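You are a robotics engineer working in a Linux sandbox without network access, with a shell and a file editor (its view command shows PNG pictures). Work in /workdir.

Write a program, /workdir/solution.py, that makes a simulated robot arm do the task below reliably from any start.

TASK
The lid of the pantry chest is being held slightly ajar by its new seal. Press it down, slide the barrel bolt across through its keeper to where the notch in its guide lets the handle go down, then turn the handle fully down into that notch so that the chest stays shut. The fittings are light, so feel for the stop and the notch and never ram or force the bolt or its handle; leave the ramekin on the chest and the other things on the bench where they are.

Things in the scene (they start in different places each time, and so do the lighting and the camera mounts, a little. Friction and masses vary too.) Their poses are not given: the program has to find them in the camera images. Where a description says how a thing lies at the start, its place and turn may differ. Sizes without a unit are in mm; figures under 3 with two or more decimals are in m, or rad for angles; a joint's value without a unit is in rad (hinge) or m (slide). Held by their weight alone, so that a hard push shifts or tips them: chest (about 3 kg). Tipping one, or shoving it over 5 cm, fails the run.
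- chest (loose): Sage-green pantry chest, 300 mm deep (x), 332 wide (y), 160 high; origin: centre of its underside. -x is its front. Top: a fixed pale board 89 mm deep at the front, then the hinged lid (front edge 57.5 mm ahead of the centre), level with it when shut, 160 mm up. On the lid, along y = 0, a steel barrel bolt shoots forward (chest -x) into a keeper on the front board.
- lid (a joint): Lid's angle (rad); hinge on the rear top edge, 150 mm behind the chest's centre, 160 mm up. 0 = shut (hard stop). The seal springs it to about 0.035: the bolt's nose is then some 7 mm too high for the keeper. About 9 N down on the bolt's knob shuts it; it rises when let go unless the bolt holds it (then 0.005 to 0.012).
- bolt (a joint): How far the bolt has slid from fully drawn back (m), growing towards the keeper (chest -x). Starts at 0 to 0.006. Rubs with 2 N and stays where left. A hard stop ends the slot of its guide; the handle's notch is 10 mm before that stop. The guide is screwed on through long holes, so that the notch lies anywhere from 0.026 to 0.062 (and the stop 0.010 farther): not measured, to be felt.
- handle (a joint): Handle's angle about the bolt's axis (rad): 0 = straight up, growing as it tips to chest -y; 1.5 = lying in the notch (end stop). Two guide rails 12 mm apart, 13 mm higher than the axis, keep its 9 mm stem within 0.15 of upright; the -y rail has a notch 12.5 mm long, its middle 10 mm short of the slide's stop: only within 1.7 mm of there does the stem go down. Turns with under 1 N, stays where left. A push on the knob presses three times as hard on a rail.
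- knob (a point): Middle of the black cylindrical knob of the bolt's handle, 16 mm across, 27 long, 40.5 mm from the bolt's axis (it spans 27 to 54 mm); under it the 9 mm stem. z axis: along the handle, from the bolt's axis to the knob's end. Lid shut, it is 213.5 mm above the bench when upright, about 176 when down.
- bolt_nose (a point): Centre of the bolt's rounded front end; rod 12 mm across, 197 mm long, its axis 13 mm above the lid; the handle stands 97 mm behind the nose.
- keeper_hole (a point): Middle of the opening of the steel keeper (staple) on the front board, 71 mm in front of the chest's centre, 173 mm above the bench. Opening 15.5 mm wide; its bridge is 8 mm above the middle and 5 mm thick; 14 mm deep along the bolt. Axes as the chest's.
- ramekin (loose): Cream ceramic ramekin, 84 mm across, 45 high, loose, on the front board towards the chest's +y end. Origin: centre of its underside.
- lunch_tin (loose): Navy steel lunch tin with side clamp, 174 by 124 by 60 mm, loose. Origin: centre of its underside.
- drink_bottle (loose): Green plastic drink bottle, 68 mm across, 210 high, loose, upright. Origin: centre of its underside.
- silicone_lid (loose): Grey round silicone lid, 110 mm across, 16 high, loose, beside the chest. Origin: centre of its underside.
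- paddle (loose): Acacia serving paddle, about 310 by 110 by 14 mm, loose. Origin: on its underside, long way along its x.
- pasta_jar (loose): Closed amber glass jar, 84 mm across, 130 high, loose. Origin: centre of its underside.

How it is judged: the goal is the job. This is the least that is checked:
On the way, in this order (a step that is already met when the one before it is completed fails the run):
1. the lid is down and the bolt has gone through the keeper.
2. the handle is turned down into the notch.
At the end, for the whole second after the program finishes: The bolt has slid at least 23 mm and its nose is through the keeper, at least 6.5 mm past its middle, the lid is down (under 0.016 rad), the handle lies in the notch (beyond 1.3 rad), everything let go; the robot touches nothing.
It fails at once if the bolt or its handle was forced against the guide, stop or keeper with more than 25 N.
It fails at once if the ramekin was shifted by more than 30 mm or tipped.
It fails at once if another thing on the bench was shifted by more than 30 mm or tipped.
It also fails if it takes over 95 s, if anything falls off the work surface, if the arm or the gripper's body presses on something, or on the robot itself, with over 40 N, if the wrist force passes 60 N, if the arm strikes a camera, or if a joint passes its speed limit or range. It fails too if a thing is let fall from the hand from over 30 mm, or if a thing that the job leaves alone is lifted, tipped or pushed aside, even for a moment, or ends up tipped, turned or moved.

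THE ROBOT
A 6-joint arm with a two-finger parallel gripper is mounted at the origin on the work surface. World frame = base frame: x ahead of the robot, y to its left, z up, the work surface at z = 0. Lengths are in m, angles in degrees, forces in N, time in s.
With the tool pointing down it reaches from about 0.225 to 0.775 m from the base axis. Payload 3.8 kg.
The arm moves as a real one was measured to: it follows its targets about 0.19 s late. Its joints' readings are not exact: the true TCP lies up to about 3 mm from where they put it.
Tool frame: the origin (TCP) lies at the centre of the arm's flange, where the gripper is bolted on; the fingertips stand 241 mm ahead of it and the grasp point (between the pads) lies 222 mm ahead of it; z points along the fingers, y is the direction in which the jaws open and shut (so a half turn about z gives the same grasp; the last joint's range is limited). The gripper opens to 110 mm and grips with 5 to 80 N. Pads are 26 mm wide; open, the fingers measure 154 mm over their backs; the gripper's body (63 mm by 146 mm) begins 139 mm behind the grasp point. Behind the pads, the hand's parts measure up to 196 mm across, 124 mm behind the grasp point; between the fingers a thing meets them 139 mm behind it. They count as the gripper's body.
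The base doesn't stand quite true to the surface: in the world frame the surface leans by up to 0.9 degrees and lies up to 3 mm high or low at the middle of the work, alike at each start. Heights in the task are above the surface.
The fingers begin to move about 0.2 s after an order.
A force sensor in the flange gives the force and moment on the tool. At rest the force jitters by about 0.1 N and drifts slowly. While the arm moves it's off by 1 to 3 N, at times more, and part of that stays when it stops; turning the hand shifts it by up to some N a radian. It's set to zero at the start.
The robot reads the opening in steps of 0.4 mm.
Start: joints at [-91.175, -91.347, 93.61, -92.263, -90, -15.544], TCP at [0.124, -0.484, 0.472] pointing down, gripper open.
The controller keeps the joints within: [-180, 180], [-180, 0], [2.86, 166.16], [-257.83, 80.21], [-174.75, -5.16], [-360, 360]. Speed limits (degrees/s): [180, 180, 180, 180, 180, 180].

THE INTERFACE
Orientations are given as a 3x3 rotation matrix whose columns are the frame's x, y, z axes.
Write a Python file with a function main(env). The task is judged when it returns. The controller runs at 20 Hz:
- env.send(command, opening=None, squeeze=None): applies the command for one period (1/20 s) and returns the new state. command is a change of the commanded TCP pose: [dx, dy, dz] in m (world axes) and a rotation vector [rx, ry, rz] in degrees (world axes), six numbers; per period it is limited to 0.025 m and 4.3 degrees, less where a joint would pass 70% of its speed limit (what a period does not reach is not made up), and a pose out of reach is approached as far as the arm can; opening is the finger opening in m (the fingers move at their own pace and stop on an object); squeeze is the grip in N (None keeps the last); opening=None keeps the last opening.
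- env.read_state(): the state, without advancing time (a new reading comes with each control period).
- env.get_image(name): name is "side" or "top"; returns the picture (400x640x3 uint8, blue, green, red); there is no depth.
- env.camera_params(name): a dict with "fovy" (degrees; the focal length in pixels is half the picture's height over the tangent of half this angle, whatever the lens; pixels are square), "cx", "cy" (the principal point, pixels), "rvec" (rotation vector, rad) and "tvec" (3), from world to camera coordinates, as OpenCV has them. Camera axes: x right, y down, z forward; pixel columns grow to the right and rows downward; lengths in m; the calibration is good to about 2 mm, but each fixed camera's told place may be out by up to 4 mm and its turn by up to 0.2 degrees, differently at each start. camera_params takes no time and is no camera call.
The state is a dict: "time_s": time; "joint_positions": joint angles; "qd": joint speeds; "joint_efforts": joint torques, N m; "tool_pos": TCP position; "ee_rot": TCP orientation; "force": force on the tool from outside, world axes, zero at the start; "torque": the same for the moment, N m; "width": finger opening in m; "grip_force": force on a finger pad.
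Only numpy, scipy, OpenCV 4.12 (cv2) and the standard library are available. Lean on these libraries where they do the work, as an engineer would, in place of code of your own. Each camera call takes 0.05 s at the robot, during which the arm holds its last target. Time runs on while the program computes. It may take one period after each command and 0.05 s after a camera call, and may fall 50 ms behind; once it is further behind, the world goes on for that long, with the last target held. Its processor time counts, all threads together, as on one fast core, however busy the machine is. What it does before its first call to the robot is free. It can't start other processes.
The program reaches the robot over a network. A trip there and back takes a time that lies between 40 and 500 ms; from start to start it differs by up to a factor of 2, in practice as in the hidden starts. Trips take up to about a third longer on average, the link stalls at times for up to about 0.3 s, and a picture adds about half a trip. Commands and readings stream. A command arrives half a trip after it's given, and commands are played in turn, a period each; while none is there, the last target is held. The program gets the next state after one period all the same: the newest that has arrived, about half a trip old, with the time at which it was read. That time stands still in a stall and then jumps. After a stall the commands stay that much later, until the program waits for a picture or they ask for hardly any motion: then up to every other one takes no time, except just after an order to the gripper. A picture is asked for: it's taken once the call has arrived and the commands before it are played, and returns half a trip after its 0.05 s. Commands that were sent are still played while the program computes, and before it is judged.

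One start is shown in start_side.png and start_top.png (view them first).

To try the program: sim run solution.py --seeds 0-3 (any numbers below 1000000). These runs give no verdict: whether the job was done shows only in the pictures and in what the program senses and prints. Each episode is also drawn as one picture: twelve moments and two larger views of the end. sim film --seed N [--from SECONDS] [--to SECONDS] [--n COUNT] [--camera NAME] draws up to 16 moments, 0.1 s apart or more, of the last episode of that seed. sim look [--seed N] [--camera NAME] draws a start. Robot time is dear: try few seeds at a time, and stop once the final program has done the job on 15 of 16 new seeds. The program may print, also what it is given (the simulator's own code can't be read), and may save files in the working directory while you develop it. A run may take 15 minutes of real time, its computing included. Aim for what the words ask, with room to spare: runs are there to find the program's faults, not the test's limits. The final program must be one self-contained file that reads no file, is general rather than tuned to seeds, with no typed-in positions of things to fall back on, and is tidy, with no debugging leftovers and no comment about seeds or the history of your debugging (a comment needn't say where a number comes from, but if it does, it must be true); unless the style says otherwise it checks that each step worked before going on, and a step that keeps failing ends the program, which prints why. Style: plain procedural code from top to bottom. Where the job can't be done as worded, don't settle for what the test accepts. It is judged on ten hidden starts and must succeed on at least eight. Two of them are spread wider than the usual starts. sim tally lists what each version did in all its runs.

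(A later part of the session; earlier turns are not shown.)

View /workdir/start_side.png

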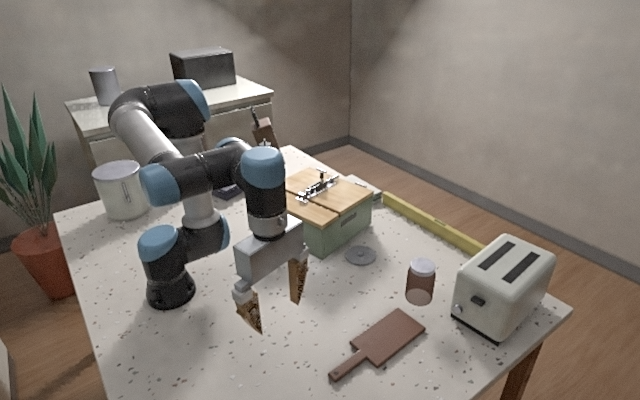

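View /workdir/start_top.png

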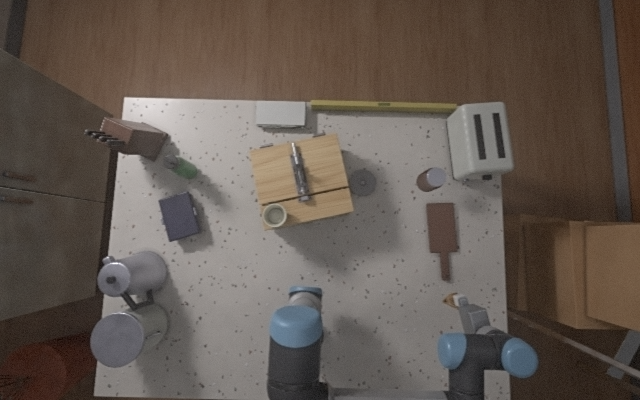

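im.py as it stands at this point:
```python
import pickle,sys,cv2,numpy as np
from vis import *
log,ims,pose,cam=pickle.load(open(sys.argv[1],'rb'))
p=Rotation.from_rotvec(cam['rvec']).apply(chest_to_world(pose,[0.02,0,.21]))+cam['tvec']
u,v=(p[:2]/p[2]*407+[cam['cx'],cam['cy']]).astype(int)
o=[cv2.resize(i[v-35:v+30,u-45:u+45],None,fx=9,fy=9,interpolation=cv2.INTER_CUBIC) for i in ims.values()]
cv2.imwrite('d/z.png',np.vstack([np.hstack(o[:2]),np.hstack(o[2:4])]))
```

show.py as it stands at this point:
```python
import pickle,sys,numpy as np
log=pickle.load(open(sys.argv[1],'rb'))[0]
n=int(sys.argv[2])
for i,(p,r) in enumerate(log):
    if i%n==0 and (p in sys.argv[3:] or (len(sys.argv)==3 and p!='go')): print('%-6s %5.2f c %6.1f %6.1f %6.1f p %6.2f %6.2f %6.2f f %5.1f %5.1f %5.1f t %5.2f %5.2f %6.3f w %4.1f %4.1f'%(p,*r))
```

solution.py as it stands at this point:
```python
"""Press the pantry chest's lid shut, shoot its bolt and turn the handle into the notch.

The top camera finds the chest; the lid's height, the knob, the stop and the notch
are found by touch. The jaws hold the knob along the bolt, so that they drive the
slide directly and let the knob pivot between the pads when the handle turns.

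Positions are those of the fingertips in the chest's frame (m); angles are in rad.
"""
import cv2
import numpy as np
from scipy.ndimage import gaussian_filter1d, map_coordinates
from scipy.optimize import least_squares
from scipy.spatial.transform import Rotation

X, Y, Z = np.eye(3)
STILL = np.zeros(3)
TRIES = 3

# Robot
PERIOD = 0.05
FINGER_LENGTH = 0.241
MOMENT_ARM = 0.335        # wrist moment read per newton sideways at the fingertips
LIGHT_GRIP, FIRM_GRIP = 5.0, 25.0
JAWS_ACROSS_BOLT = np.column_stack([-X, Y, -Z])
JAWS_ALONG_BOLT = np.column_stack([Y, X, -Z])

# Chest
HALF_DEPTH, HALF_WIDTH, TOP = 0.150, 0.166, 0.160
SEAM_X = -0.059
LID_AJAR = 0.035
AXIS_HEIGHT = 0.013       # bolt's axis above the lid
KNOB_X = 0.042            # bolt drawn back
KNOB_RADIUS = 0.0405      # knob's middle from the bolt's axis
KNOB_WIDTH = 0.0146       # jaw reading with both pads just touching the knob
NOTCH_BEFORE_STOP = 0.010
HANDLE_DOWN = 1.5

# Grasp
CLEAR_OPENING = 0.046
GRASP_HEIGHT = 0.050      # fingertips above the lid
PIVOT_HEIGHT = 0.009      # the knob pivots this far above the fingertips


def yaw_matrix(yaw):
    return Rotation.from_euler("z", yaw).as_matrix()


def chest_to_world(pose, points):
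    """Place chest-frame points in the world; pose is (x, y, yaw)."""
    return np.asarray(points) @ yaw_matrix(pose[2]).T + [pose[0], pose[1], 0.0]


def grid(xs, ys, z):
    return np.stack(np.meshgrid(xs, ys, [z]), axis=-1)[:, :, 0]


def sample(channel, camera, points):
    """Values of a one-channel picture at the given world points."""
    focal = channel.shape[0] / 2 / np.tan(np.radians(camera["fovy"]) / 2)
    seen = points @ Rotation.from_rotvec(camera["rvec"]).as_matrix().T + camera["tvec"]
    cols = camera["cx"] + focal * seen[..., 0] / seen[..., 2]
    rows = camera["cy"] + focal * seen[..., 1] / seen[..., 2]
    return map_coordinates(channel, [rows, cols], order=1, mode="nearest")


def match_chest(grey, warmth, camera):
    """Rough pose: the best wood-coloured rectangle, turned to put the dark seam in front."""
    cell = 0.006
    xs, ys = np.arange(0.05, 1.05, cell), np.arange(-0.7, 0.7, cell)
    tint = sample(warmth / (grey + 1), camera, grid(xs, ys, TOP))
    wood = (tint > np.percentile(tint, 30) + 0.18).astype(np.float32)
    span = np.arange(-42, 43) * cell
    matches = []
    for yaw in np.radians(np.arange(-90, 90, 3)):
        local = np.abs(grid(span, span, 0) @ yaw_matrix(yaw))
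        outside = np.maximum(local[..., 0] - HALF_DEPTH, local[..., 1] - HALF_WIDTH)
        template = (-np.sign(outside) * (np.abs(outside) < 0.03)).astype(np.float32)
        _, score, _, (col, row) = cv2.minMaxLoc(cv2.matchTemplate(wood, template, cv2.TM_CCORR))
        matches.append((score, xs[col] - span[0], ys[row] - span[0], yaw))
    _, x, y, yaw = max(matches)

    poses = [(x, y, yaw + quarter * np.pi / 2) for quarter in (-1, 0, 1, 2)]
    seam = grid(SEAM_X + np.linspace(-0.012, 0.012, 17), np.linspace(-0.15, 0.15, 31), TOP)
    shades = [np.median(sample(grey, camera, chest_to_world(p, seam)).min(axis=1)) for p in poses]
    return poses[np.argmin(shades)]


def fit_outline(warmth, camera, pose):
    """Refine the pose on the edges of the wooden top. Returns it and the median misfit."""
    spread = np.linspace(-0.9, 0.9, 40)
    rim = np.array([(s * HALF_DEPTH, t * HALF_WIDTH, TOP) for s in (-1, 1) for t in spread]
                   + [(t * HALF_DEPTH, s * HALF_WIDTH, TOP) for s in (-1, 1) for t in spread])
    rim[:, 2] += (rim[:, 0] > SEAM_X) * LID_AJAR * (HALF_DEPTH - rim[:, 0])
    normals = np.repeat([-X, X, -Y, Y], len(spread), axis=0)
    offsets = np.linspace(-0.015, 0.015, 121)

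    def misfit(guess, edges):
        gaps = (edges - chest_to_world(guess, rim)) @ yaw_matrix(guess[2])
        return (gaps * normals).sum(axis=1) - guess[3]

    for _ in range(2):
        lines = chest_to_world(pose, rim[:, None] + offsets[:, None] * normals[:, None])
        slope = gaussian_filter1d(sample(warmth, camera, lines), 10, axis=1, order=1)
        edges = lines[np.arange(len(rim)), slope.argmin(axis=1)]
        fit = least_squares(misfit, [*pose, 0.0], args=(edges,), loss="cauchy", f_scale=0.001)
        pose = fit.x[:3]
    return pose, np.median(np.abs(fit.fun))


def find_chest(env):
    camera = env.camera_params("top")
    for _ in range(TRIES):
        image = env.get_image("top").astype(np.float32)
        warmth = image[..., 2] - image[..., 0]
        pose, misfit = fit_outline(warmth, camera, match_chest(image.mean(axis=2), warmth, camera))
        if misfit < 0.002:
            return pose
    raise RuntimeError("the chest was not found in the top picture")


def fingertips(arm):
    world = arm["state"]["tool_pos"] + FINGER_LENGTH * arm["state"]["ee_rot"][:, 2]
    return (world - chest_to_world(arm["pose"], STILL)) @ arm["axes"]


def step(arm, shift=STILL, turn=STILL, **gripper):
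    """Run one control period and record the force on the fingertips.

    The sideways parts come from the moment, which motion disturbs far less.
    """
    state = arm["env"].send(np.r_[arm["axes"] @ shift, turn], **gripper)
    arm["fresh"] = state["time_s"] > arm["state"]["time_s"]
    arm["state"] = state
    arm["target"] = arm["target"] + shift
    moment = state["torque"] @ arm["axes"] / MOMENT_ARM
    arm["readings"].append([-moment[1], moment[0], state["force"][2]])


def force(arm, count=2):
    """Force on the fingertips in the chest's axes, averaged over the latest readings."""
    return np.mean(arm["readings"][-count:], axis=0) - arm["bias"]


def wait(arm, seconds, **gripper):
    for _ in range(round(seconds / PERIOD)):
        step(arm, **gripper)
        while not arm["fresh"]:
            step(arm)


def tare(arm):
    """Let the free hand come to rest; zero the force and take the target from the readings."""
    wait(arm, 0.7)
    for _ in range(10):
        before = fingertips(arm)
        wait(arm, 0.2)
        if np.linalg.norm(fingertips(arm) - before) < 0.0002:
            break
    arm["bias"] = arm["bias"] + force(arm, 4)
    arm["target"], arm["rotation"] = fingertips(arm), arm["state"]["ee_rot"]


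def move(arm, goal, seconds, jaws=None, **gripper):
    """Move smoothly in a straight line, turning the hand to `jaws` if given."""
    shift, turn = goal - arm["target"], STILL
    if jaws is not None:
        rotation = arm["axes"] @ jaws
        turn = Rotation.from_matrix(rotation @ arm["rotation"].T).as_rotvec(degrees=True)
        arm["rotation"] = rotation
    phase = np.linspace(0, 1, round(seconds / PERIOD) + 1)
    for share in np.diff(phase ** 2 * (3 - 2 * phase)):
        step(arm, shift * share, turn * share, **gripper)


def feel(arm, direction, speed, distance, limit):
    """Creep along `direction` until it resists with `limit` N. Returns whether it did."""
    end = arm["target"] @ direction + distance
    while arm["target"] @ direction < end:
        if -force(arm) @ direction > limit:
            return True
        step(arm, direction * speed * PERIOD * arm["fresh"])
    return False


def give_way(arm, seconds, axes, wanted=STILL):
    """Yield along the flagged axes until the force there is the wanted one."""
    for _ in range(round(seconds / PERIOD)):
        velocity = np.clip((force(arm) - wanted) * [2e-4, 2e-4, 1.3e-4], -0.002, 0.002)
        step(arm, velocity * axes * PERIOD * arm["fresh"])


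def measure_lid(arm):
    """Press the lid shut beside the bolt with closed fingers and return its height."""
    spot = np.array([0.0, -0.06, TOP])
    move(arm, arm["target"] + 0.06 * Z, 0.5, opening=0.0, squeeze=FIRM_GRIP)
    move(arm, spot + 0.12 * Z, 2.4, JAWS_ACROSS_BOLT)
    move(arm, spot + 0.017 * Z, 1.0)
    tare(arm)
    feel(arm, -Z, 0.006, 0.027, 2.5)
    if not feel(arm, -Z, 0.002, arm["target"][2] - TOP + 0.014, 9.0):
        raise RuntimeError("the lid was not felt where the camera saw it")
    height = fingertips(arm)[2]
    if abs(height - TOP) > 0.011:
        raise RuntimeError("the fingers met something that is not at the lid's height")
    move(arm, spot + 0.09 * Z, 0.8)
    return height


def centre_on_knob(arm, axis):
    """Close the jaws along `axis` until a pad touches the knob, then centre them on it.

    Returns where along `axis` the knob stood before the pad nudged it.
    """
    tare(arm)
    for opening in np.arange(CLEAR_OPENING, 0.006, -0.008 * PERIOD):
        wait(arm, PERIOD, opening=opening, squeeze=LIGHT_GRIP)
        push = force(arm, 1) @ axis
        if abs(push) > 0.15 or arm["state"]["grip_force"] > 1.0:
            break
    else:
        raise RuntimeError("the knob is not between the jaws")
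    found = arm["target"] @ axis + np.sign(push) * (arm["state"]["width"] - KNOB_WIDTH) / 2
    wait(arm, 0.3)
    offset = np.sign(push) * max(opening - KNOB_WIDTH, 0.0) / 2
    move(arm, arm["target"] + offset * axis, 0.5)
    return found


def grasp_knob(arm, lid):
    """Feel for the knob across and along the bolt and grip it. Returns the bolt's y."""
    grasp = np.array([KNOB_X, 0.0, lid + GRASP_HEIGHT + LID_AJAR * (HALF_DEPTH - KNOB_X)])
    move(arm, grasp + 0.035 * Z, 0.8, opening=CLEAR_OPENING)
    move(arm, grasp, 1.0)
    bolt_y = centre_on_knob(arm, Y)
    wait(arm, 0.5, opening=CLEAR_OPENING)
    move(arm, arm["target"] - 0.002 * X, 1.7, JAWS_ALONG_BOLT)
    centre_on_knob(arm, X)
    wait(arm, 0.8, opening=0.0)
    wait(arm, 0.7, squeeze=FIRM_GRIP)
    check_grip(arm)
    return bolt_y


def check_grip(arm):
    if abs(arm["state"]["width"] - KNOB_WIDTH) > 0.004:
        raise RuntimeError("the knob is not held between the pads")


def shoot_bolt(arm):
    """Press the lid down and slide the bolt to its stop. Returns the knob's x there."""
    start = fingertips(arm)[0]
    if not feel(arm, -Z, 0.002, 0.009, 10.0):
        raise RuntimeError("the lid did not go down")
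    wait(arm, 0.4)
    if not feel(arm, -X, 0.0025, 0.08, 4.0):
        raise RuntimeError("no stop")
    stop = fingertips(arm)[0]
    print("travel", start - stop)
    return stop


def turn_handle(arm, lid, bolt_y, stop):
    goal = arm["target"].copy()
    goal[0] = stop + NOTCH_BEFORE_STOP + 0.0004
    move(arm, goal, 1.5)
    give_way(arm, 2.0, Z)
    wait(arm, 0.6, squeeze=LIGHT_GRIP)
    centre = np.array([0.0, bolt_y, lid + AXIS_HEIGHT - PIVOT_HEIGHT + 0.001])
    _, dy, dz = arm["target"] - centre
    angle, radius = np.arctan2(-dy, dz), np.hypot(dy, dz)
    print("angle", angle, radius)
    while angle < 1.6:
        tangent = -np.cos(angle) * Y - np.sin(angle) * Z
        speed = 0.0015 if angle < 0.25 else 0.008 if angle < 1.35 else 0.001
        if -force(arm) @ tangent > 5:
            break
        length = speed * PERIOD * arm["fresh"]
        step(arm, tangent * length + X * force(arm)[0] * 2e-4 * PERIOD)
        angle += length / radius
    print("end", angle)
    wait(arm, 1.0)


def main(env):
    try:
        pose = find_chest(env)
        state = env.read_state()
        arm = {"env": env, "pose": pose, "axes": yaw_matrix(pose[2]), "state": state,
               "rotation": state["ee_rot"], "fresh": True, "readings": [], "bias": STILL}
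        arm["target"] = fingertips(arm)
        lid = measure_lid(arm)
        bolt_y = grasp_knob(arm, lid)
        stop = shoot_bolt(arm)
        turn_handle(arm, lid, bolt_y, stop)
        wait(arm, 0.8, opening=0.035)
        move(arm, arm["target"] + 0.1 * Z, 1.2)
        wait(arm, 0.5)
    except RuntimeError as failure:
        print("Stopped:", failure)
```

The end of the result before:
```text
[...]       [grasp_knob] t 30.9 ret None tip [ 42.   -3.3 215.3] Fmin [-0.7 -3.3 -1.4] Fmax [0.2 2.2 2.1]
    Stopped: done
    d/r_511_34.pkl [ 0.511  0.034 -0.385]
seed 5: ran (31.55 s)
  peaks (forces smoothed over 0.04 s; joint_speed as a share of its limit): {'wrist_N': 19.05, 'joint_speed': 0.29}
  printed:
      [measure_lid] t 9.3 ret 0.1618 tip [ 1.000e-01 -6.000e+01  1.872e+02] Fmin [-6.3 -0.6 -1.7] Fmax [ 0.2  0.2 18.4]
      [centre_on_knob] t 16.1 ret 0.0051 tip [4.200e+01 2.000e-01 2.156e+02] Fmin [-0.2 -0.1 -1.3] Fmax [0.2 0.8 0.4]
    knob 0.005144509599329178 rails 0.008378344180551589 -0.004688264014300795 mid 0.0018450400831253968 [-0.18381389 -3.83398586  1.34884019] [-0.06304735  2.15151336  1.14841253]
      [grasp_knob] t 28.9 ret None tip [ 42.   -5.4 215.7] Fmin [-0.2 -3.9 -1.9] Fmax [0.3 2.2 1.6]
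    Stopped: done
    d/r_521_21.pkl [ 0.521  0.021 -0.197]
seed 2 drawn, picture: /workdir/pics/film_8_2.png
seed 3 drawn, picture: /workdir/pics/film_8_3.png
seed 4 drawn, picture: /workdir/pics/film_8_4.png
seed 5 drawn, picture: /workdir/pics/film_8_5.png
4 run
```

```bash
cd /workdir; python3 - <<'E'
s=open('solution.py').read()
s=s[:s.index('def feel(')]+'''def give_way(arm, axes, wanted=STILL):
    """One period's shift along the flagged axes that brings the force towards `wanted`."""
    return np.clip((force(arm) - wanted) * YIELD_RATE, -0.002, 0.002) * axes * PERIOD


def feel(arm, direction, speed, distance, limit, soft=STILL, wanted=STILL):
    """Creep along `direction` until it resists with `limit` N. Returns whether it did.

    The hand yields along the `soft` axes, and stands still while the link stalls.
    """
    end = arm["target"] @ direction + distance
    while arm["target"] @ direction < end:
        if -force(arm) @ direction > limit:
            return True
        step(arm, (direction * speed * PERIOD + give_way(arm, soft, wanted)) * arm["fresh"])
    return False


def measure_lid(arm):
    """Press the lid shut beside the bolt with closed fingers and return its height."""
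    spot = np.array([0.0, -0.06, TOP])
    move(arm, arm["target"] + 0.06 * Z, 0.5, opening=0.0, squeeze=FIRM_GRIP)
    move(arm, spot + 0.12 * Z, 2.2, JAWS_ACROSS_BOLT)
    move(arm, spot + 0.017 * Z, 1.0)
    tare(arm)
    feel(arm, -Z, 0.006, 0.027, 2.5)
    if not feel(arm, -Z, 0.002, arm["target"][2] - TOP + 0.014, 9.0):
        raise RuntimeError("the lid was not felt where the camera saw it")
    height = fingertips(arm)[2]
    if abs(height - TOP) > 0.011:
        raise RuntimeError("the fingers met something that is not at the lid's height")
    move(arm, spot + 0.09 * Z, 0.8)
    return height


def centre_on_knob(arm, axis):
    """Close the jaws along `axis` until a pad touches the knob, then centre them on it."""
    tare(arm)
    for opening in np.arange(CLEAR_OPENING, 0.006, -0.008 * PERIOD):
        wait(arm, PERIOD, opening=opening, squeeze=LIGHT_GRIP)
        push = force(arm, 1) @ axis
        if abs(push) > 0.2 or arm["state"]["grip_force"] > 1.0:
            offset = np.sign(push) * max(opening - KNOB_WIDTH, 0.0) / 2
            move(arm, arm["target"] + offset * axis, 0.6)
            return
    raise RuntimeError("the knob is not between the jaws")


def check_grip(arm):
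    if abs(arm["state"]["width"] - KNOB_WIDTH) > 0.004:
        raise RuntimeError("the knob is not held between the pads")


def grasp_knob(arm, lid):
    """Feel for the knob across the bolt, then along it, and grip it."""
    grasp = np.array([KNOB_X, 0.0, lid + GRASP_HEIGHT + LID_AJAR * (HALF_DEPTH - KNOB_X)])
    move(arm, grasp + 0.035 * Z, 0.8, opening=CLEAR_OPENING)
    move(arm, grasp, 1.0)
    centre_on_knob(arm, Y)
    wait(arm, 0.5, opening=CLEAR_OPENING)
    move(arm, arm["target"], 1.7, JAWS_ALONG_BOLT)
    centre_on_knob(arm, X)
    wait(arm, 0.8, opening=0.0)
    wait(arm, 0.7, squeeze=FIRM_GRIP)
    check_grip(arm)


def shoot_bolt(arm):
    """Press the lid down by the knob and slide the bolt to its stop. Returns the x there."""
    start = fingertips(arm)[0]
    for attempt in range(TRIES):
        press = LID_PRESS + 2.0 * attempt
        if not feel(arm, -Z, 0.002, 0.009, press - 3.0, soft=X + Y):
            raise RuntimeError("the lid did not come down on its stop")
        if not feel(arm, -X, 0.0025, 0.08, 3.8, soft=Y + Z, wanted=press * Z):
            raise RuntimeError("the bolt's stop was not felt")
        check_grip(arm)
        stop = fingertips(arm)[0]
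        if start - stop > THROUGH_KEEPER:
            return stop
        print("The bolt caught before it was through the keeper.")
        move(arm, arm["target"] + 0.004 * X, 0.6)
        wait(arm, 0.7)
    raise RuntimeError("the bolt does not go through the keeper")


def handle_angle(arm, hub):
    """The handle's angle, given the point about which the fingertips circle."""
    _, across, up = arm["target"] - hub
    return np.arctan2(-across, up)


def swing(arm, hub, end, speed, limit, soft=X, count=2):
    """Carry the knob round the bolt to angle `end`. Returns whether `limit` N stopped it."""
    while (angle := handle_angle(arm, hub)) < end:
        tangent = -np.cos(angle) * Y - np.sin(angle) * Z
        resistance = force(arm, count) @ (Y if angle < np.pi / 4 else Z)
        if resistance > limit:
            return True
        pace = np.clip(1.5 - abs(force(arm)[0]) / 3.0, 0.1, 1.0)    # slower when rubbing
        step(arm, (tangent * pace * speed * PERIOD + give_way(arm, soft)) * arm["fresh"])
    return False


def find_notch(arm, hub, stop):
    """Ease off the lid, draw back from the stop and lean the handle until it enters the notch."""
    upright = np.array([stop + NOTCH_BEFORE_STOP + SPRING_BACK, hub[1], fingertips(arm)[2] + LID_RISE])
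    move(arm, upright - 0.007 * X, 0.4)
    move(arm, upright, 1.0)
    for offset in (0.0, 0.003, -0.003):
        move(arm, upright + offset * X, 0.7, squeeze=LIGHT_GRIP)
        if not swing(arm, hub, 0.33, 0.002, 3.8):
            check_grip(arm)
            return
        print("The handle met the rail instead of the notch.")
        upright[1] = fingertips(arm)[1] + 0.003
        move(arm, upright + offset * X, 0.4)
    raise RuntimeError("the notch was not found")


def lower_handle(arm, hub):
    """Turn the handle down, the last part slowly, until it bears on its end stop."""
    if swing(arm, hub, HANDLE_DOWN - 0.09, 0.009, 7.5):
        raise RuntimeError("the handle jammed on its way down")
    swing(arm, hub, HANDLE_DOWN - 0.06, 0.0012, 7.5)
    drag = force(arm, 16)[2]
    if not swing(arm, hub, HANDLE_DOWN + 0.13, 0.0012, drag + 1.8, soft=X + Y, count=5):
        raise RuntimeError("the handle's end stop was not felt")
    check_grip(arm)
    move(arm, arm["target"] + 0.0005 * Z, 0.2)


def let_go(arm):
    wait(arm, 0.8, opening=0.032)
    move(arm, arm["target"] + 0.12 * Z, 1.2)


def check_handle(arm, knob_x):
    """Swing the arm out of the top camera's view and look for the knob lying on the lid."""
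    move(arm, arm["target"] + np.array([-0.08, -0.3, 0.03]) @ arm["axes"], 1.3)
    wait(arm, 0.3)
    camera = arm["env"].camera_params("top")
    patch = grid(knob_x + np.linspace(-0.03, 0.03, 31), -KNOB_RADIUS - np.linspace(0, 0.008, 5),
                 TOP + AXIS_HEIGHT + KNOB_RADIUS * np.cos(HANDLE_DOWN))
    for _ in range(TRIES):
        red = arm["env"].get_image("top")[..., 2].astype(np.float32)
        shades = sample(red, camera, chest_to_world(arm["pose"], patch)).mean(axis=0)
        if shades.min() < 0.5 * shades.max():
            return
    raise RuntimeError("the knob is not seen lying beside the bolt")


def main(env):
    try:
        pose = find_chest(env)
        state = env.read_state()
        arm = {"env": env, "pose": pose, "axes": yaw_matrix(pose[2]), "state": state,
               "rotation": state["ee_rot"], "fresh": True, "readings": [], "bias": STILL}
        arm["target"] = fingertips(arm)
        try:
            lid = measure_lid(arm)
            grasp_knob(arm, lid)
            stop = shoot_bolt(arm)
            hub = np.array([0.0, arm["target"][1], lid + LID_RISE + AXIS_HEIGHT - PIVOT_HEIGHT])
            find_notch(arm, hub, stop)
            lower_handle(arm, hub)
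        finally:
            let_go(arm)
        check_handle(arm, stop + NOTCH_BEFORE_STOP)
        print("The chest is bolted and the handle lies in its notch.")
    except RuntimeError as failure:
        print("Stopped:", failure)
'''
s=s.replace("LIGHT_GRIP, FIRM_GRIP =","YIELD_RATE = np.array([2e-4, 2e-4, 1e-4])    # m/s per newton\nLIGHT_GRIP, FIRM_GRIP =")
s=s.replace("AXIS_HEIGHT = 0.013 ","LID_PRESS = 12.5          # N on the knob while the bolt slides\nLID_RISE = 0.0013         # from shut to held by the bolt, at the knob\nAXIS_HEIGHT = 0.013 ")
s=s.replace("NOTCH_BEFORE_STOP = 0.010\n","THROUGH_KEEPER = 0.022    # a longer slide cannot have ended against the keeper\nNOTCH_BEFORE_STOP = 0.010\n")
s=s.replace("CLEAR_OPENING = 0.046","CLEAR_OPENING = 0.050")
s=s.replace("above the fingertips\n","above the fingertips\nSPRING_BACK = 0.001       # travel lost to flex when the push on the stop reverses\n")
open('solution.py','w').write(s)
E
cat > probe.py <<'E'

_lh=lower_handle
def lower_handle(arm,hub):
    _lh(arm,hub); x0=fingertips(arm)[0]
    move(arm,arm['target']+.004*Z,.6); wait(arm,.4)
    feel(arm,X,.002,.006,3.2); a=fingertips(arm)[0]
    feel(arm,-X,.002,.009,3.2); b=fingertips(arm)[0]
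    print('notch walls rel', (a-x0)*1e3,(b-x0)*1e3)
    move(arm,arm['target']+.003*X-.003*Z,.6)
E
cat solution.py probe.py harness.py > dev.py; sim run dev.py --seeds 2-4
```

```text
seed 2: ran (78.12 s)
  peaks (forces smoothed over 0.04 s; joint_speed as a share of its limit): {'wrist_N': 15.65, 'joint_speed': 0.43}
  printed:
      [measure_lid] t 9.0 ret 0.1616 tip [ 2.000e-01 -6.020e+01  2.039e+02] Fmin [-4.4 -0.2 -3.3] Fmax [ 0.5  2.5 14. ]
      [centre_on_knob] t 15.6 ret None tip [ 42.    1.4 215.4] Fmin [-0.1 -0.1 -1.5] Fmax [0.  0.7 1.3]
      [centre_on_knob] t 23.3 ret None tip [ 41.3   4.7 215.4] Fmin [-2.  -0.1 -1. ] Fmax [0.  0.1 1.2]
      [grasp_knob] t 24.8 ret None tip [ 40.    4.7 215.3] Fmin [-2.  -0.3 -2.1] Fmax [0.2 0.7 1.3]
      [shoot_bolt] t 44.9 ret -0.0018 tip [ -1.8   4.7 210.8] Fmin [-2.  -0.2  0.4] Fmax [ 4.2  0.9 14. ]
      [find_notch] t 54.6 ret None tip [  8.8  -8.9 210.2] Fmin [-2.3 -0.6  0.6] Fmax [ 8.   1.4 11.1]
    notch walls rel 2.5481004453378286 -1.894787739834555
      [lower_handle] t 71.9 ret None tip [  6.7 -40.5 172.2] Fmin [-6.2 -1.  -2.8] Fmax [6.2 1.4 4.8]
    The chest is bolted and the handle lies in its notch.
    d/r_502_41.pkl [0.502 0.041 0.396]
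seed 3: ran (80.31 s)
  peaks (forces smoothed over 0.04 s; joint_speed as a share of its limit): {'wrist_N': 15.84, 'joint_speed': 0.43}
  printed:
      [measure_lid] t 8.9 ret 0.1629 tip [  0.2 -60.1 196.8] Fmin [-4.7 -0.3 -2.9] Fmax [ 0.3  2.1 15. ]
      [centre_on_knob] t 16.2 ret None tip [ 42.    0.4 216.7] Fmin [-0.1 -0.  -0.9] Fmax [0.1 0.8 0.7]
      [centre_on_knob] t 23.9 ret None tip [ 42.6   1.7 216.7] Fmin [-0.  -0.1 -0.9] Fmax [2.1 0.  0.6]
      [grasp_knob] t 25.4 ret None tip [ 44.2   1.7 216.6] Fmin [-0.2 -0.3 -1.4] Fmax [2.1 0.8 1.5]
      [shoot_bolt] t 48.8 ret -0.0059 tip [ -5.9   1.3 212.2] Fmin [-2.  -0.3 -0.8] Fmax [ 4.5  0.4 15.6]
      [find_notch] t 58.6 ret None tip [  4.8 -12.  211.3] Fmin [-2.2 -0.6 -0.3] Fmax [ 9.3  2.  11.3]
    notch walls rel 2.4334527946993534 -1.9170013178998144
      [lower_handle] t 73.8 ret None tip [  2.6 -42.8 176.8] Fmin [-6.5  1.  -1.8] Fmax [6.6 3.1 4.7]
    The chest is bolted and the handle lies in its notch.
    d/r_517_-59.pkl [ 0.517 -0.059  0.075]
seed 4: ran (87.76 s)
  peaks (forces smoothed over 0.04 s; joint_speed as a share of its limit): {'wrist_N': 15.36, 'joint_speed': 0.43}
  printed:
      [measure_lid] t 9.5 ret 0.1614 tip [  0.3 -60.  207.8] Fmin [-4.9 -0.8 -1.7] Fmax [ 0.5  0.6 14.4]
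      [centre_on_knob] t 16.8 ret None tip [ 42.    0.7 215.2] Fmin [-0.1 -0.  -0.7] Fmax [0.1 0.7 0.7]
      [centre_on_knob] t 24.6 ret None tip [ 42.6   1.8 215.2] Fmin [-0.4 -0.1 -0.9] Fmax [2.  0.1 0.5]
      [grasp_knob] t 26.1 ret None tip [ 43.6   1.9 215.1] Fmin [-0.4 -0.3 -1.4] Fmax [2.  0.7 0.8]
      [shoot_bolt] t 56.7 ret -0.0245 tip [-24.5   1.3 209.7] Fmin [-2.  -0.5 -1.3] Fmax [ 4.2  0.1 13.5]
      [find_notch] t 66.2 ret None tip [-13.6 -12.3 208.9] Fmin [-2.2 -0.4 -0.5] Fmax [ 7.9  1.7 10.1]
    notch walls rel 2.3586197911286497 -2.041128176493323
      [lower_handle] t 81.7 ret None tip [-15.1 -42.7 173.6] Fmin [-5.9  0.3 -2.5] Fmax [5.8 2.3 4.1]
    The chest is bolted and the handle lies in its notch.
    d/r_511_34.pkl [ 0.511  0.034 -0.385]
seed 2 drawn, picture: /workdir/pics/film_11_2.png
seed 3 drawn, picture: /workdir/pics/film_11_3.png
seed 4 drawn, picture: /workdir/pics/film_11_4.png
3 run
```

```bash
cd /workdir; cat > im.py <<'E'
import pickle,sys,cv2,numpy as np
from solution import *
T=[]
for f in sys.argv[1:]:
    log,ims,pose=pickle.load(open(f,'rb')); o=[]
    for im,cam in ims.values():
        p=Rotation.from_rotvec(cam['rvec']).apply(chest_to_world(pose,[-0.01,0,.175]))+cam['tvec']
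        u,v=(p[:2]/p[2]*200/np.tan(np.radians(cam['fovy']/2))+[cam['cx'],cam['cy']]).astype(int)
        o.append(cv2.resize(im[v-40:v+40,u-45:u+45],None,fx=5,fy=5,interpolation=cv2.INTER_CUBIC))
    t=np.vstack(o); cv2.putText(t,f[2:-4],(5,20),0,.6,(0,0,255),2); T.append(t)
while len(T)%4: T.append(T[0]*0)
cv2.imwrite('d/z.png',np.vstack([np.hstack(T[i:i+4]) for i in range(0,len(T),4)]))
E
python3 im.py d/r_502_41.pkl d/r_517_-59.pkl d/r_511_34.pkl d/r_501_171.pkl; for f in 502_41 517_-59 511_34; do python3 show.py d/r_$f.pkl 6 lower | head -44 | cut -c8-75; echo; done
```

View /workdir/d/z.png

```text
54.93 c    8.6  -12.2  208.7 p   8.77  -9.44 209.99 f   0.0   0.9   
55.23 c    8.6  -14.6  207.6 p   8.76 -11.35 209.32 f   0.0   0.7   
55.53 c    8.6  -17.0  206.4 p   8.76 -13.84 208.29 f  -0.1   0.6   
55.83 c    8.6  -19.4  205.0 p   8.75 -16.21 207.14 f  -0.1   0.4   
56.13 c    8.6  -21.6  203.5 p   8.75 -18.64 205.78 f  -0.1   0.2   
56.43 c    8.6  -23.7  201.9 p   8.73 -20.94 204.31 f  -0.1   0.1   
56.73 c    8.6  -25.8  200.1 p   8.72 -23.13 202.71 f  -0.2  -0.0   
57.03 c    8.6  -27.7  198.2 p   8.71 -25.22 200.99 f  -0.2  -0.1   
57.33 c    8.6  -29.5  196.2 p   8.70 -27.20 199.14 f  -0.1  -0.2   
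57.63 c    8.5  -31.2  194.1 p   8.69 -29.07 197.18 f  -0.2  -0.3   
57.93 c    8.5  -32.8  191.9 p   8.67 -30.82 195.10 f  -0.1  -0.4   
58.23 c    8.5  -34.2  189.6 p   8.66 -32.44 192.93 f  -0.2  -0.5   
58.53 c    8.5  -35.5  187.3 p   8.64 -33.93 190.66 f  -0.2  -0.6   
58.83 c    8.5  -36.7  184.8 p   8.62 -35.27 188.31 f  -0.2  -0.7   
59.13 c    8.5  -37.7  182.3 p   8.61 -36.47 185.88 f  -0.2  -0.7   
59.43 c    8.5  -38.5  179.7 p   8.59 -37.53 183.38 f  -0.2  -0.7   
59.73 c    8.5  -39.2  177.1 p   8.57 -38.44 180.83 f  -0.2  -0.8   
60.03 c    8.5  -39.8  174.5 p   8.56 -39.19 178.23 f  -0.2  -0.9   
60.33 c    8.5  -39.9  173.8 p   8.54 -39.79 175.59 f  -0.2  -0.9   
60.63 c    8.4  -39.9  173.4 p   8.52 -40.06 174.13 f  -0.2  -0.9   
60.93 c    8.4  -40.0  173.0 p   8.52 -40.12 173.71 f  -0.1  -0.9   
61.23 c    8.4  -40.1  172.7 p   8.51 -40.18 173.35 f  -0.1  -0.9   
61.53 c    8.4  -40.2  172.3 p   8.51 -40.23 173.00 f  -0.1  -0.9   
61.83 c    8.4  -40.2  172.0 p   8.50 -40.30 172.63 f  -0.0  -0.7   
62.13 c    8.4  -40.3  171.6 p   8.50 -40.37 172.27 f  -0.0  -0.6   
62.43 c    8.4  -40.4  171.3 p   8.50 -40.43 171.90 f  -0.0  -0.4   
62.73 c    8.4  -40.4  170.9 p   8.49 -40.49 171.54 f  -0.0  -0.3   
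63.03 c    8.4  -40.5  170.5 p   8.49 -40.54 171.18 f  -0.1  -0.3   
63.33 c    8.4  -40.5  170.2 p   8.49 -40.58 170.81 f  -0.1  -0.2   
63.63 c    8.4  -40.6  169.8 p   8.48 -40.62 170.45 f  -0.0  -0.2   
63.93 c    8.4  -40.6  169.5 p   8.47 -40.66 170.09 f  -0.0  -0.2   
64.23 c    8.4  -40.6  169.1 p   8.47 -40.69 169.73 f  -0.0  -0.2   
64.53 c    8.4  -40.7  168.7 p   8.49 -40.73 169.44 f  -0.3   0.1   
64.83 c    8.4  -40.7  168.5 p   8.52 -40.77 169.18 f  -0.7   0.4   
65.13 c    8.4  -40.7  169.6 p   8.51 -40.78 168.89 f  -0.8   0.4   
65.43 c    8.4  -40.7  172.3 p   8.47 -40.74 169.42 f  -0.2   0.2   
65.73 c    8.4  -40.7  172.9 p   8.40 -40.60 171.39 f   0.4   0.5  -
66.03 c    8.5  -40.7  172.9 p   8.42 -40.50 172.75 f   0.7   0.9  -
66.33 c    9.1  -40.7  172.9 p   8.44 -40.48 172.84 f   0.6   0.9  -
66.63 c    9.7  -40.7  172.9 p   8.71 -40.46 172.79 f  -1.6   1.3  -
66.93 c   10.3  -40.7  172.9 p   9.17 -40.47 172.77 f  -2.5   1.3  -
67.23 c   10.9  -40.7  172.9 p   9.77 -40.47 172.77 f  -2.5   1.3  -
67.53 c   11.5  -40.7  172.9 p  10.37 -40.47 172.76 f  -2.5   1.3  -
67.83 c   12.1  -40.7  172.9 p  10.95 -40.47 172.76 f  -2.9   1.4  -

58.88 c    4.9  -15.7  210.1 p   4.85 -12.53 211.10 f   0.0   2.0  -
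59.17 c    4.9  -18.1  209.0 p   4.85 -14.06 210.54 f   0.1   2.1  -
59.48 c    4.9  -20.5  207.8 p   4.85 -16.47 209.52 f   0.1   2.3  -
59.77 c    4.9  -22.9  206.4 p   4.85 -18.89 208.36 f   0.1   2.4  -
60.08 c    4.9  -25.1  204.9 p   4.85 -21.25 207.06 f   0.1   2.5  -
60.38 c    4.9  -27.2  203.3 p   4.85 -23.51 205.62 f  -0.0   2.5  -
60.67 c    4.9  -29.3  201.5 p   4.85 -25.70 204.05 f  -0.1   2.7  -
60.98 c    4.9  -31.2  199.6 p   4.85 -27.79 202.35 f  -0.2   2.8   
61.27 c    4.9  -33.0  197.6 p   4.84 -29.77 200.54 f  -0.2   2.8   
61.58 c    4.8  -34.7  195.5 p   4.85 -31.65 198.61 f  -0.2   2.8   
61.88 c    4.8  -36.3  193.3 p   4.84 -33.41 196.58 f  -0.2   2.9   
62.17 c    4.8  -37.7  191.1 p   4.83 -35.05 194.44 f  -0.2   3.0   
62.48 c    4.8  -39.0  188.7 p   4.82 -36.54 192.21 f  -0.2   3.1   
62.77 c    4.8  -40.2  186.2 p   4.82 -37.91 189.90 f  -0.2   3.0   
63.08 c    4.8  -41.2  183.7 p   4.81 -39.15 187.50 f  -0.3   3.0   
63.38 c    4.8  -42.0  181.2 p   4.80 -40.24 185.05 f  -0.2   3.0   
63.67 c    4.8  -42.8  178.6 p   4.79 -41.19 182.52 f  -0.2   3.0   
63.98 c    4.7  -43.3  175.9 p   4.78 -41.98 179.95 f  -0.3   3.0   
64.28 c    4.7  -43.4  175.2 p   4.78 -42.62 177.34 f  -0.3   2.9   
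64.58 c    4.7  -43.5  174.8 p   4.76 -42.98 175.50 f  -0.2   2.9   
64.88 c    4.7  -43.5  174.5 p   4.76 -43.05 175.04 f  -0.2   2.9   
65.17 c    4.7  -43.6  174.1 p   4.75 -43.11 174.67 f  -0.2   2.9   
65.47 c    4.7  -43.5  173.8 p   4.75 -43.17 174.34 f  -0.1   2.9   
65.78 c    4.7  -43.3  173.5 p   4.75 -43.17 174.04 f  -0.0   2.7   
66.08 c    4.7  -43.2  173.1 p   4.76 -43.10 173.74 f  -0.1   2.4   
66.38 c    4.7  -43.1  172.8 p   4.78 -43.08 173.50 f  -0.5   2.1   
66.67 c    4.6  -43.1  172.8 p   4.79 -43.05 173.22 f  -0.8   1.7   
66.97 c    4.6  -43.1  174.1 p   4.77 -43.01 172.91 f  -0.9   1.4   
67.28 c    4.6  -43.1  176.7 p   4.76 -42.99 173.35 f  -0.4   1.3   
67.58 c    4.6  -43.1  177.0 p   4.68 -42.86 175.14 f   0.5   1.5  -
67.88 c    4.8  -43.1  177.0 p   4.71 -42.76 176.77 f   0.8   2.0  -
68.17 c    5.4  -43.1  177.0 p   4.70 -42.75 176.90 f   0.8   2.0  -
68.47 c    6.0  -43.1  177.0 p   4.93 -42.75 176.85 f  -1.5   2.1  -
68.78 c    6.6  -43.1  177.0 p   5.39 -42.76 176.84 f  -2.5   2.1  -
69.08 c    7.2  -43.1  177.0 p   5.99 -42.77 176.84 f  -2.5   2.1  -
69.38 c    7.8  -43.1  177.0 p   6.60 -42.77 176.85 f  -2.5   2.1   
69.67 c    8.4  -43.1  177.0 p   7.15 -42.76 176.83 f  -3.1   2.1   
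69.97 c    8.0  -43.1  177.0 p   7.49 -42.78 176.74 f  -5.4   2.1   
70.28 c    7.4  -43.1  177.0 p   7.60 -42.81 176.68 f  -6.1   1.9   
70.58 c    6.8  -43.1  177.0 p   7.32 -42.83 176.73 f  -3.6   1.6  -
70.88 c    6.2  -43.1  177.0 p   7.03 -42.81 176.83 f  -0.9   1.7  -
71.17 c    5.6  -43.1  177.0 p   6.74 -42.79 176.94 f   1.6   1.7  -
71.47 c    5.0  -43.1  177.0 p   6.28 -42.79 177.01 f   2.6   1.7  -
71.78 c    4.4  -43.1  177.0 p   5.67 -42.78 177.00 f   2.6   1.7  -

66.32 c  -13.5  -14.1  208.3 p -13.55 -12.49 208.82 f   0.2   1.7   
66.62 c  -13.5  -16.6  207.3 p -13.54 -13.37 208.52 f   0.2   1.8  -
66.92 c  -13.5  -19.0  206.2 p -13.53 -15.67 207.62 f   0.3   1.9  -
67.22 c  -13.5  -21.4  204.9 p -13.51 -18.12 206.51 f   0.4   2.0  -
67.52 c  -13.5  -23.7  203.4 p -13.50 -20.49 205.26 f   0.4   2.0  -
67.82 c  -13.5  -25.9  201.9 p -13.48 -22.79 203.87 f   0.3   2.0  -
68.12 c  -13.4  -28.0  200.2 p -13.46 -25.01 202.34 f   0.2   2.1  -
68.42 c  -13.4  -30.0  198.3 p -13.43 -27.14 200.68 f   0.2   2.1   
68.72 c  -13.4  -31.9  196.4 p -13.41 -29.16 198.90 f   0.1   2.2   
69.02 c  -13.4  -33.6  194.3 p -13.40 -31.06 197.01 f   0.1   2.2   
69.32 c  -13.4  -35.2  192.2 p -13.39 -32.85 194.99 f   0.1   2.2   
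69.62 c  -13.4  -36.7  189.9 p -13.37 -34.52 192.87 f   0.1   2.0   
69.92 c  -13.4  -38.1  187.6 p -13.36 -36.06 190.65 f   0.1   1.9   
70.22 c  -13.4  -39.3  185.2 p -13.34 -37.45 188.35 f   0.1   1.9   
70.52 c  -13.4  -40.3  182.7 p -13.33 -38.71 185.96 f   0.1   1.9   
70.82 c  -13.4  -41.3  180.2 p -13.32 -39.82 183.49 f   0.1   1.8   
71.12 c  -13.4  -42.0  177.6 p -13.31 -40.78 180.98 f   0.1   1.6   
71.42 c  -13.3  -42.6  174.9 p -13.30 -41.58 178.40 f   0.0   1.6   
71.72 c  -13.3  -42.9  173.4 p -13.29 -42.24 175.78 f   0.0   1.5   
72.02 c  -13.3  -42.9  173.1 p -13.29 -42.62 173.78 f   0.0   1.4   
72.32 c  -13.3  -43.0  172.7 p -13.28 -42.71 173.28 f   0.0   1.4   
72.62 c  -13.3  -43.0  172.4 p -13.28 -42.76 172.92 f   0.0   1.4   
72.92 c  -13.3  -42.9  172.0 p -13.28 -42.80 172.56 f   0.0   1.3   
73.22 c  -13.3  -42.9  171.6 p -13.29 -42.80 172.19 f   0.0   1.0   
73.52 c  -13.3  -42.9  171.3 p -13.29 -42.79 171.83 f  -0.1   0.9   
73.82 c  -13.3  -42.9  170.9 p -13.29 -42.80 171.48 f  -0.1   0.7   
74.12 c  -13.4  -42.9  170.6 p -13.29 -42.81 171.12 f  -0.2   0.5   
74.42 c  -13.4  -42.9  170.2 p -13.26 -42.81 170.84 f  -0.6   0.4   
74.72 c  -13.4  -42.9  170.0 p -13.26 -42.81 170.55 f  -0.8   0.3   
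75.02 c  -13.4  -42.9  171.0 p -13.29 -42.81 170.27 f  -0.8   0.3   
75.32 c  -13.4  -42.9  173.8 p -13.34 -42.82 170.87 f  -0.1   0.4   
75.62 c  -13.4  -42.9  174.4 p -13.39 -42.74 172.99 f   0.6   1.4  -
75.92 c  -13.3  -42.9  174.4 p -13.38 -42.65 174.27 f   0.9   2.0  -
76.22 c  -12.7  -42.9  174.4 p -13.35 -42.64 174.35 f   0.7   2.0  -
76.52 c  -12.1  -42.9  174.4 p -13.10 -42.67 174.28 f  -1.8   1.6  -
76.82 c  -11.5  -42.9  174.4 p -12.61 -42.67 174.25 f  -2.5   1.5  -
77.12 c  -10.9  -42.9  174.4 p -12.00 -42.67 174.26 f  -2.5   1.5  -
77.42 c  -10.3  -42.9  174.4 p -11.40 -42.67 174.26 f  -2.5   1.5  -
77.72 c   -9.7  -42.9  174.4 p -10.91 -42.66 174.23 f  -3.7   1.4  -
78.02 c  -10.3  -42.9  174.4 p -10.60 -42.68 174.11 f  -5.8   1.1  -
78.32 c  -10.9  -42.9  174.4 p -10.76 -42.66 174.12 f  -4.3   1.3  -
78.62 c  -11.5  -42.9  174.4 p -11.06 -42.64 174.21 f  -1.6   1.8  -
78.92 c  -12.1  -42.9  174.4 p -11.34 -42.63 174.34 f   1.0   2.0  -
79.22 c  -12.7  -42.9  174.4 p -11.72 -42.64 174.45 f   2.5   2.2  -
```

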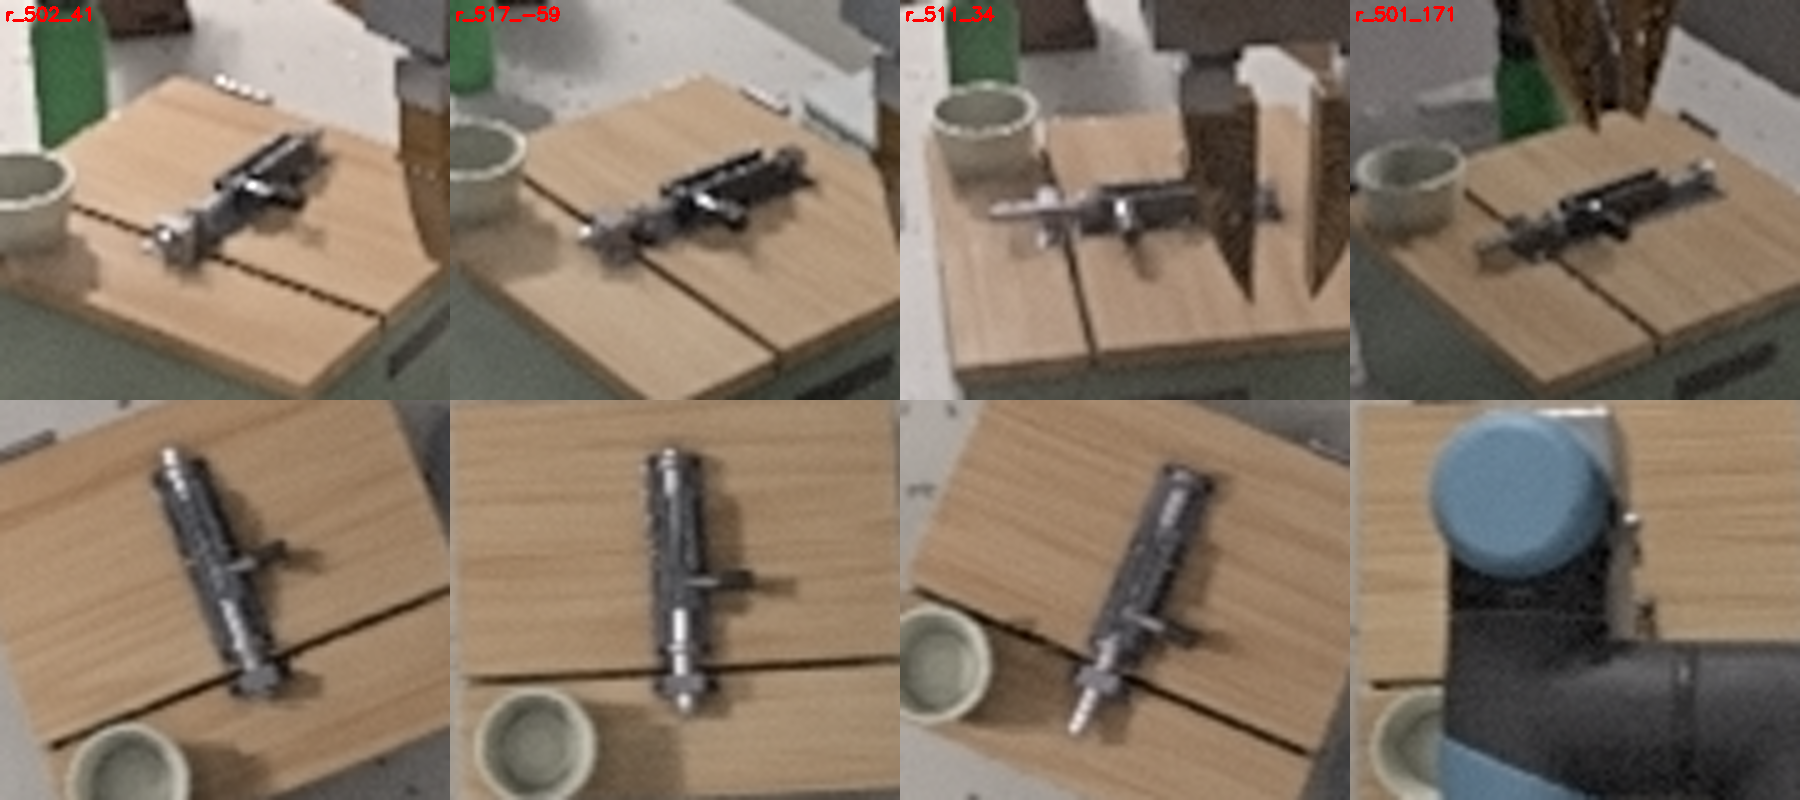

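```bash
cd /workdir; python3 - <<'E'
s=open('solution.py').read()
def rep(a,b):
    global s
    assert s.count(a)==1,a
    s=s.replace(a,b)
rep('''then centre them on it."""''','''then centre them on it.

    Returns where along `axis` the knob stood before the pad nudged it.
    """''')
rep('''            offset = np.sign(push) * max(opening - KNOB_WIDTH, 0.0) / 2
            move(arm, arm["target"] + offset * axis, 0.6)
            return
''','''            found = arm["target"] @ axis + np.sign(push) * (arm["state"]["width"] - KNOB_WIDTH) / 2
            offset = np.sign(push) * max(opening - KNOB_WIDTH, 0.0) / 2
            move(arm, arm["target"] + offset * axis, 0.6)
            return found
''')
rep('''then along it, and grip it."""''','''then along it, and grip it. Returns its y."""''')
rep("    centre_on_knob(arm, Y)","    knob_y = centre_on_knob(arm, Y)")
rep('''squeeze=FIRM_GRIP)
    check_grip(arm)
''','''squeeze=FIRM_GRIP)
    check_grip(arm)
    return knob_y
''')
rep("            grasp_knob(arm, lid)","            knob_y = grasp_knob(arm, lid)")
rep('[0.0, arm["target"][1], lid','[0.0, knob_y, lid')
a=s.index('def swing(');b=s.index('def find_notch')
s=s[:a]+'''def tangent(angle):
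    """The way the knob moves as the handle goes down."""
    return -np.cos(angle) * Y - np.sin(angle) * Z


def swing(arm, hub, end, speed, limit, soft=X, count=2):
    """Carry the knob round the bolt to angle `end`. Returns whether `limit` N stopped it."""
    while (angle := handle_angle(arm, hub)) < end:
        if -force(arm, count) @ tangent(angle) > limit:
            return True
        pace = speed * np.clip(1.5 - abs(force(arm)[0]) / 3.0, 0.1, 1.0)    # slower when rubbing
        step(arm, (tangent(angle) * pace * PERIOD + give_way(arm, soft)) * arm["fresh"])
    return False


'''+s[b:]
rep('''    upright = np.array([stop + NOTCH_BEFORE_STOP + SPRING_BACK, hub[1], fingertips(arm)[2] + LID_RISE])
''','''    upright = fingertips(arm) + LID_RISE * Z
    upright[0] = stop + NOTCH_BEFORE_STOP + SPRING_BACK
''')
rep("0.33, 0.002, 3.8)","PAST_RAIL, 0.002, 3.2)")
rep("HANDLE_DOWN = 1.5\n","PAST_RAIL = 0.32          # the handle leans this far only in the notch\nHANDLE_DOWN = 1.5\n")
rep("HANDLE_DOWN - 0.09, 0.009, 7.5","HANDLE_DOWN - 0.14, 0.009, 8.5")
rep('''    swing(arm, hub, HANDLE_DOWN - 0.06, 0.0012, 7.5)
    drag = force(arm, 16)[2]''','''    swing(arm, hub, HANDLE_DOWN - 0.10, 0.0014, 8.5)
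    drag = -force(arm, 16) @ tangent(handle_angle(arm, hub))''')
rep("0.13, 0.0012,","0.13, 0.0014,")
open('solution.py','w').write(s)
E
(cat solution.py; echo "SPRING_BACK=0.0065"; cat harness.py) > dev.py; sim run dev.py --seeds 2; python3 show.py d/r_502_41.pkl 6 find_ | cut -c8-80
(cat solution.py; echo "LID_PRESS=5.0"; cat harness.py) > dev.py; sim run dev.py --seeds 3
```

```text
seed 2: ran (74.37 s)
  peaks (forces smoothed over 0.04 s; joint_speed as a share of its limit): {'wrist_N': 15.65, 'joint_speed': 0.43}
  printed:
      [measure_lid] t 9.0 ret 0.1616 tip [ 2.000e-01 -6.020e+01  2.039e+02] Fmin [-4.4 -0.2 -3.3] Fmax [ 0.5  2.5 14. ]
      [centre_on_knob] t 15.6 ret 0.0065 tip [ 42.    1.4 215.4] Fmin [-0.1 -0.1 -1.5] Fmax [0.  0.7 1.3]
      [centre_on_knob] t 23.3 ret 0.0382 tip [ 41.3   4.7 215.4] Fmin [-2.  -0.1 -1. ] Fmax [0.  0.1 1.2]
      [grasp_knob] t 24.8 ret 0.0065 tip [ 40.    4.7 215.3] Fmin [-2.  -0.3 -2.1] Fmax [0.2 0.7 1.3]
      [shoot_bolt] t 44.9 ret -0.0018 tip [ -1.8   4.7 210.8] Fmin [-2.  -0.2  0.4] Fmax [ 4.2  0.9 14. ]
      [find_notch] t 53.5 ret None tip [ 14.2  -6.8 210.4] Fmin [-2.3 -0.3  0.6] Fmax [ 7.9  2.1 11.1]
      [lower_handle] t 68.2 ret None tip [ 10.7 -40.1 167. ] Fmin [-8.2 -2.5  0.9] Fmax [0.  2.7 6.3]
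    The chest is bolted and the handle lies in its notch.
    d/r_502_41.pkl [0.502 0.041 0.396]
seed 2 drawn, picture: /workdir/pics/film_12_2.png
1 run
45.03 c   -0.2    4.9  210.4 p  -2.03   4.69 210.82 f   6.1  -0.2  11.0 t
45.33 c    7.7    4.7  212.1 p  -1.54   4.76 210.91 f  -0.5   0.4   9.9 t
45.63 c    9.6    4.7  212.1 p   6.17   4.68 212.15 f  -1.8   0.9   5.6 t
45.93 c   12.7    4.7  212.1 p   8.82   4.65 212.43 f  -2.0   0.9   4.6 t
46.23 c   14.6    4.7  212.1 p  11.68   4.65 212.45 f  -2.0   0.9   4.5 t
46.53 c   14.7    4.7  212.1 p  14.07   4.66 212.39 f  -2.2   0.1   0.6 t
46.83 c   14.7    4.7  212.1 p  14.51   4.64 212.24 f  -2.3   0.3   1.8 t
47.13 c   14.6    4.5  212.1 p  14.53   4.64 212.23 f  -2.3   0.3   1.8 t
47.43 c   14.5    4.0  212.1 p  14.50   4.54 212.22 f  -2.2   0.6   2.1 t
47.73 c   14.3    3.5  212.0 p  14.43   4.20 212.22 f  -1.6   0.9   1.8 t
48.03 c   14.3    2.9  212.0 p  14.38   3.74 212.22 f  -1.0   0.9   2.0 t
48.33 c   14.2    2.3  211.9 p  14.34   3.18 212.20 f  -0.6   1.0   1.9 t
48.63 c   14.2    1.7  211.9 p  14.32   2.59 212.17 f  -0.3   1.0   2.4 t
48.93 c   14.2    1.1  211.8 p  14.30   2.00 212.14 f  -0.2   1.1   2.5 t
49.23 c   14.1    0.5  211.7 p  14.30   1.40 212.10 f  -0.2   1.2   2.8 t
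49.53 c   14.1   -0.1  211.7 p  14.29   0.80 212.04 f  -0.2   1.2   2.7 t
49.83 c   14.1   -0.6  211.6 p  14.29   0.21 211.98 f  -0.3   1.2   3.0 t
50.13 c   14.1   -1.2  211.5 p  14.28  -0.38 211.91 f  -0.2   1.3   3.6 t
50.43 c   14.1   -1.8  211.4 p  14.28  -0.97 211.83 f  -0.2   1.3   4.3 t
50.73 c   14.1   -2.4  211.3 p  14.27  -1.58 211.74 f  -0.2   1.3   3.5 t
51.03 c   14.1   -3.0  211.1 p  14.26  -2.17 211.64 f  -0.0   1.2   4.1 t
51.33 c   14.1   -3.6  211.0 p  14.26  -2.77 211.52 f  -0.1   1.1   3.8 t
51.63 c   14.1   -4.2  210.9 p  14.26  -3.35 211.39 f  -0.1   1.2   4.5 t
51.93 c   14.1   -4.8  210.7 p  14.26  -3.93 211.26 f  -0.1   1.2   3.9 t
52.23 c   14.1   -5.3  210.6 p  14.25  -4.51 211.12 f  -0.1   1.3   4.6 t
52.53 c   14.0   -5.9  210.4 p  14.25  -5.06 210.97 f  -0.1   1.5   4.1 t
52.83 c   14.0   -6.5  210.2 p  14.24  -5.62 210.81 f  -0.2   1.7   3.9 t
53.13 c   14.0   -7.1  210.1 p  14.23  -6.18 210.64 f  -0.2   1.8   4.5 t
53.43 c   14.0   -7.6  209.9 p  14.22  -6.73 210.46 f  -0.3   2.0   3.3 t
seed 3: ran (71.81 s)
  peaks (forces smoothed over 0.04 s; joint_speed as a share of its limit): {'wrist_N': 15.8, 'joint_speed': 0.43}
  printed:
      [measure_lid] t 8.9 ret 0.1629 tip [  0.2 -60.1 196.8] Fmin [-4.7 -0.3 -2.9] Fmax [ 0.3  2.1 15. ]
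      [centre_on_knob] t 16.2 ret 0.0038 tip [ 42.    0.4 216.7] Fmin [-0.1 -0.  -0.9] Fmax [0.1 0.8 0.7]
      [centre_on_knob] t 23.9 ret 0.0462 tip [ 42.6   1.7 216.7] Fmin [-0.  -0.1 -0.9] Fmax [2.1 0.  0.6]
      [grasp_knob] t 25.4 ret 0.0038 tip [ 44.2   1.7 216.6] Fmin [-0.2 -0.3 -1.4] Fmax [2.1 0.8 1.5]
      [shoot_bolt] t 46.9 ret -0.0057 tip [ -5.7   1.5 213. ] Fmin [-2.  -0.4 -0.8] Fmax [4.6 0.4 5.4]
      [find_notch] t 55.6 ret None tip [  4.8  -9.6 212.2] Fmin [-2.6 -0.4 -1.5] Fmax [9.2 2.  4.4]
      [lower_handle] t 65.3 ret None tip [  4.7 -41.9 172.8] Fmin [-0.8  0.3 -1. ] Fmax [0.  2.  4.5]
    The chest is bolted and the handle lies in its notch.
    d/r_517_-59.pkl [ 0.517 -0.059  0.075]
seed 3 drawn, picture: /workdir/pics/film_13_3.png
1 run
```

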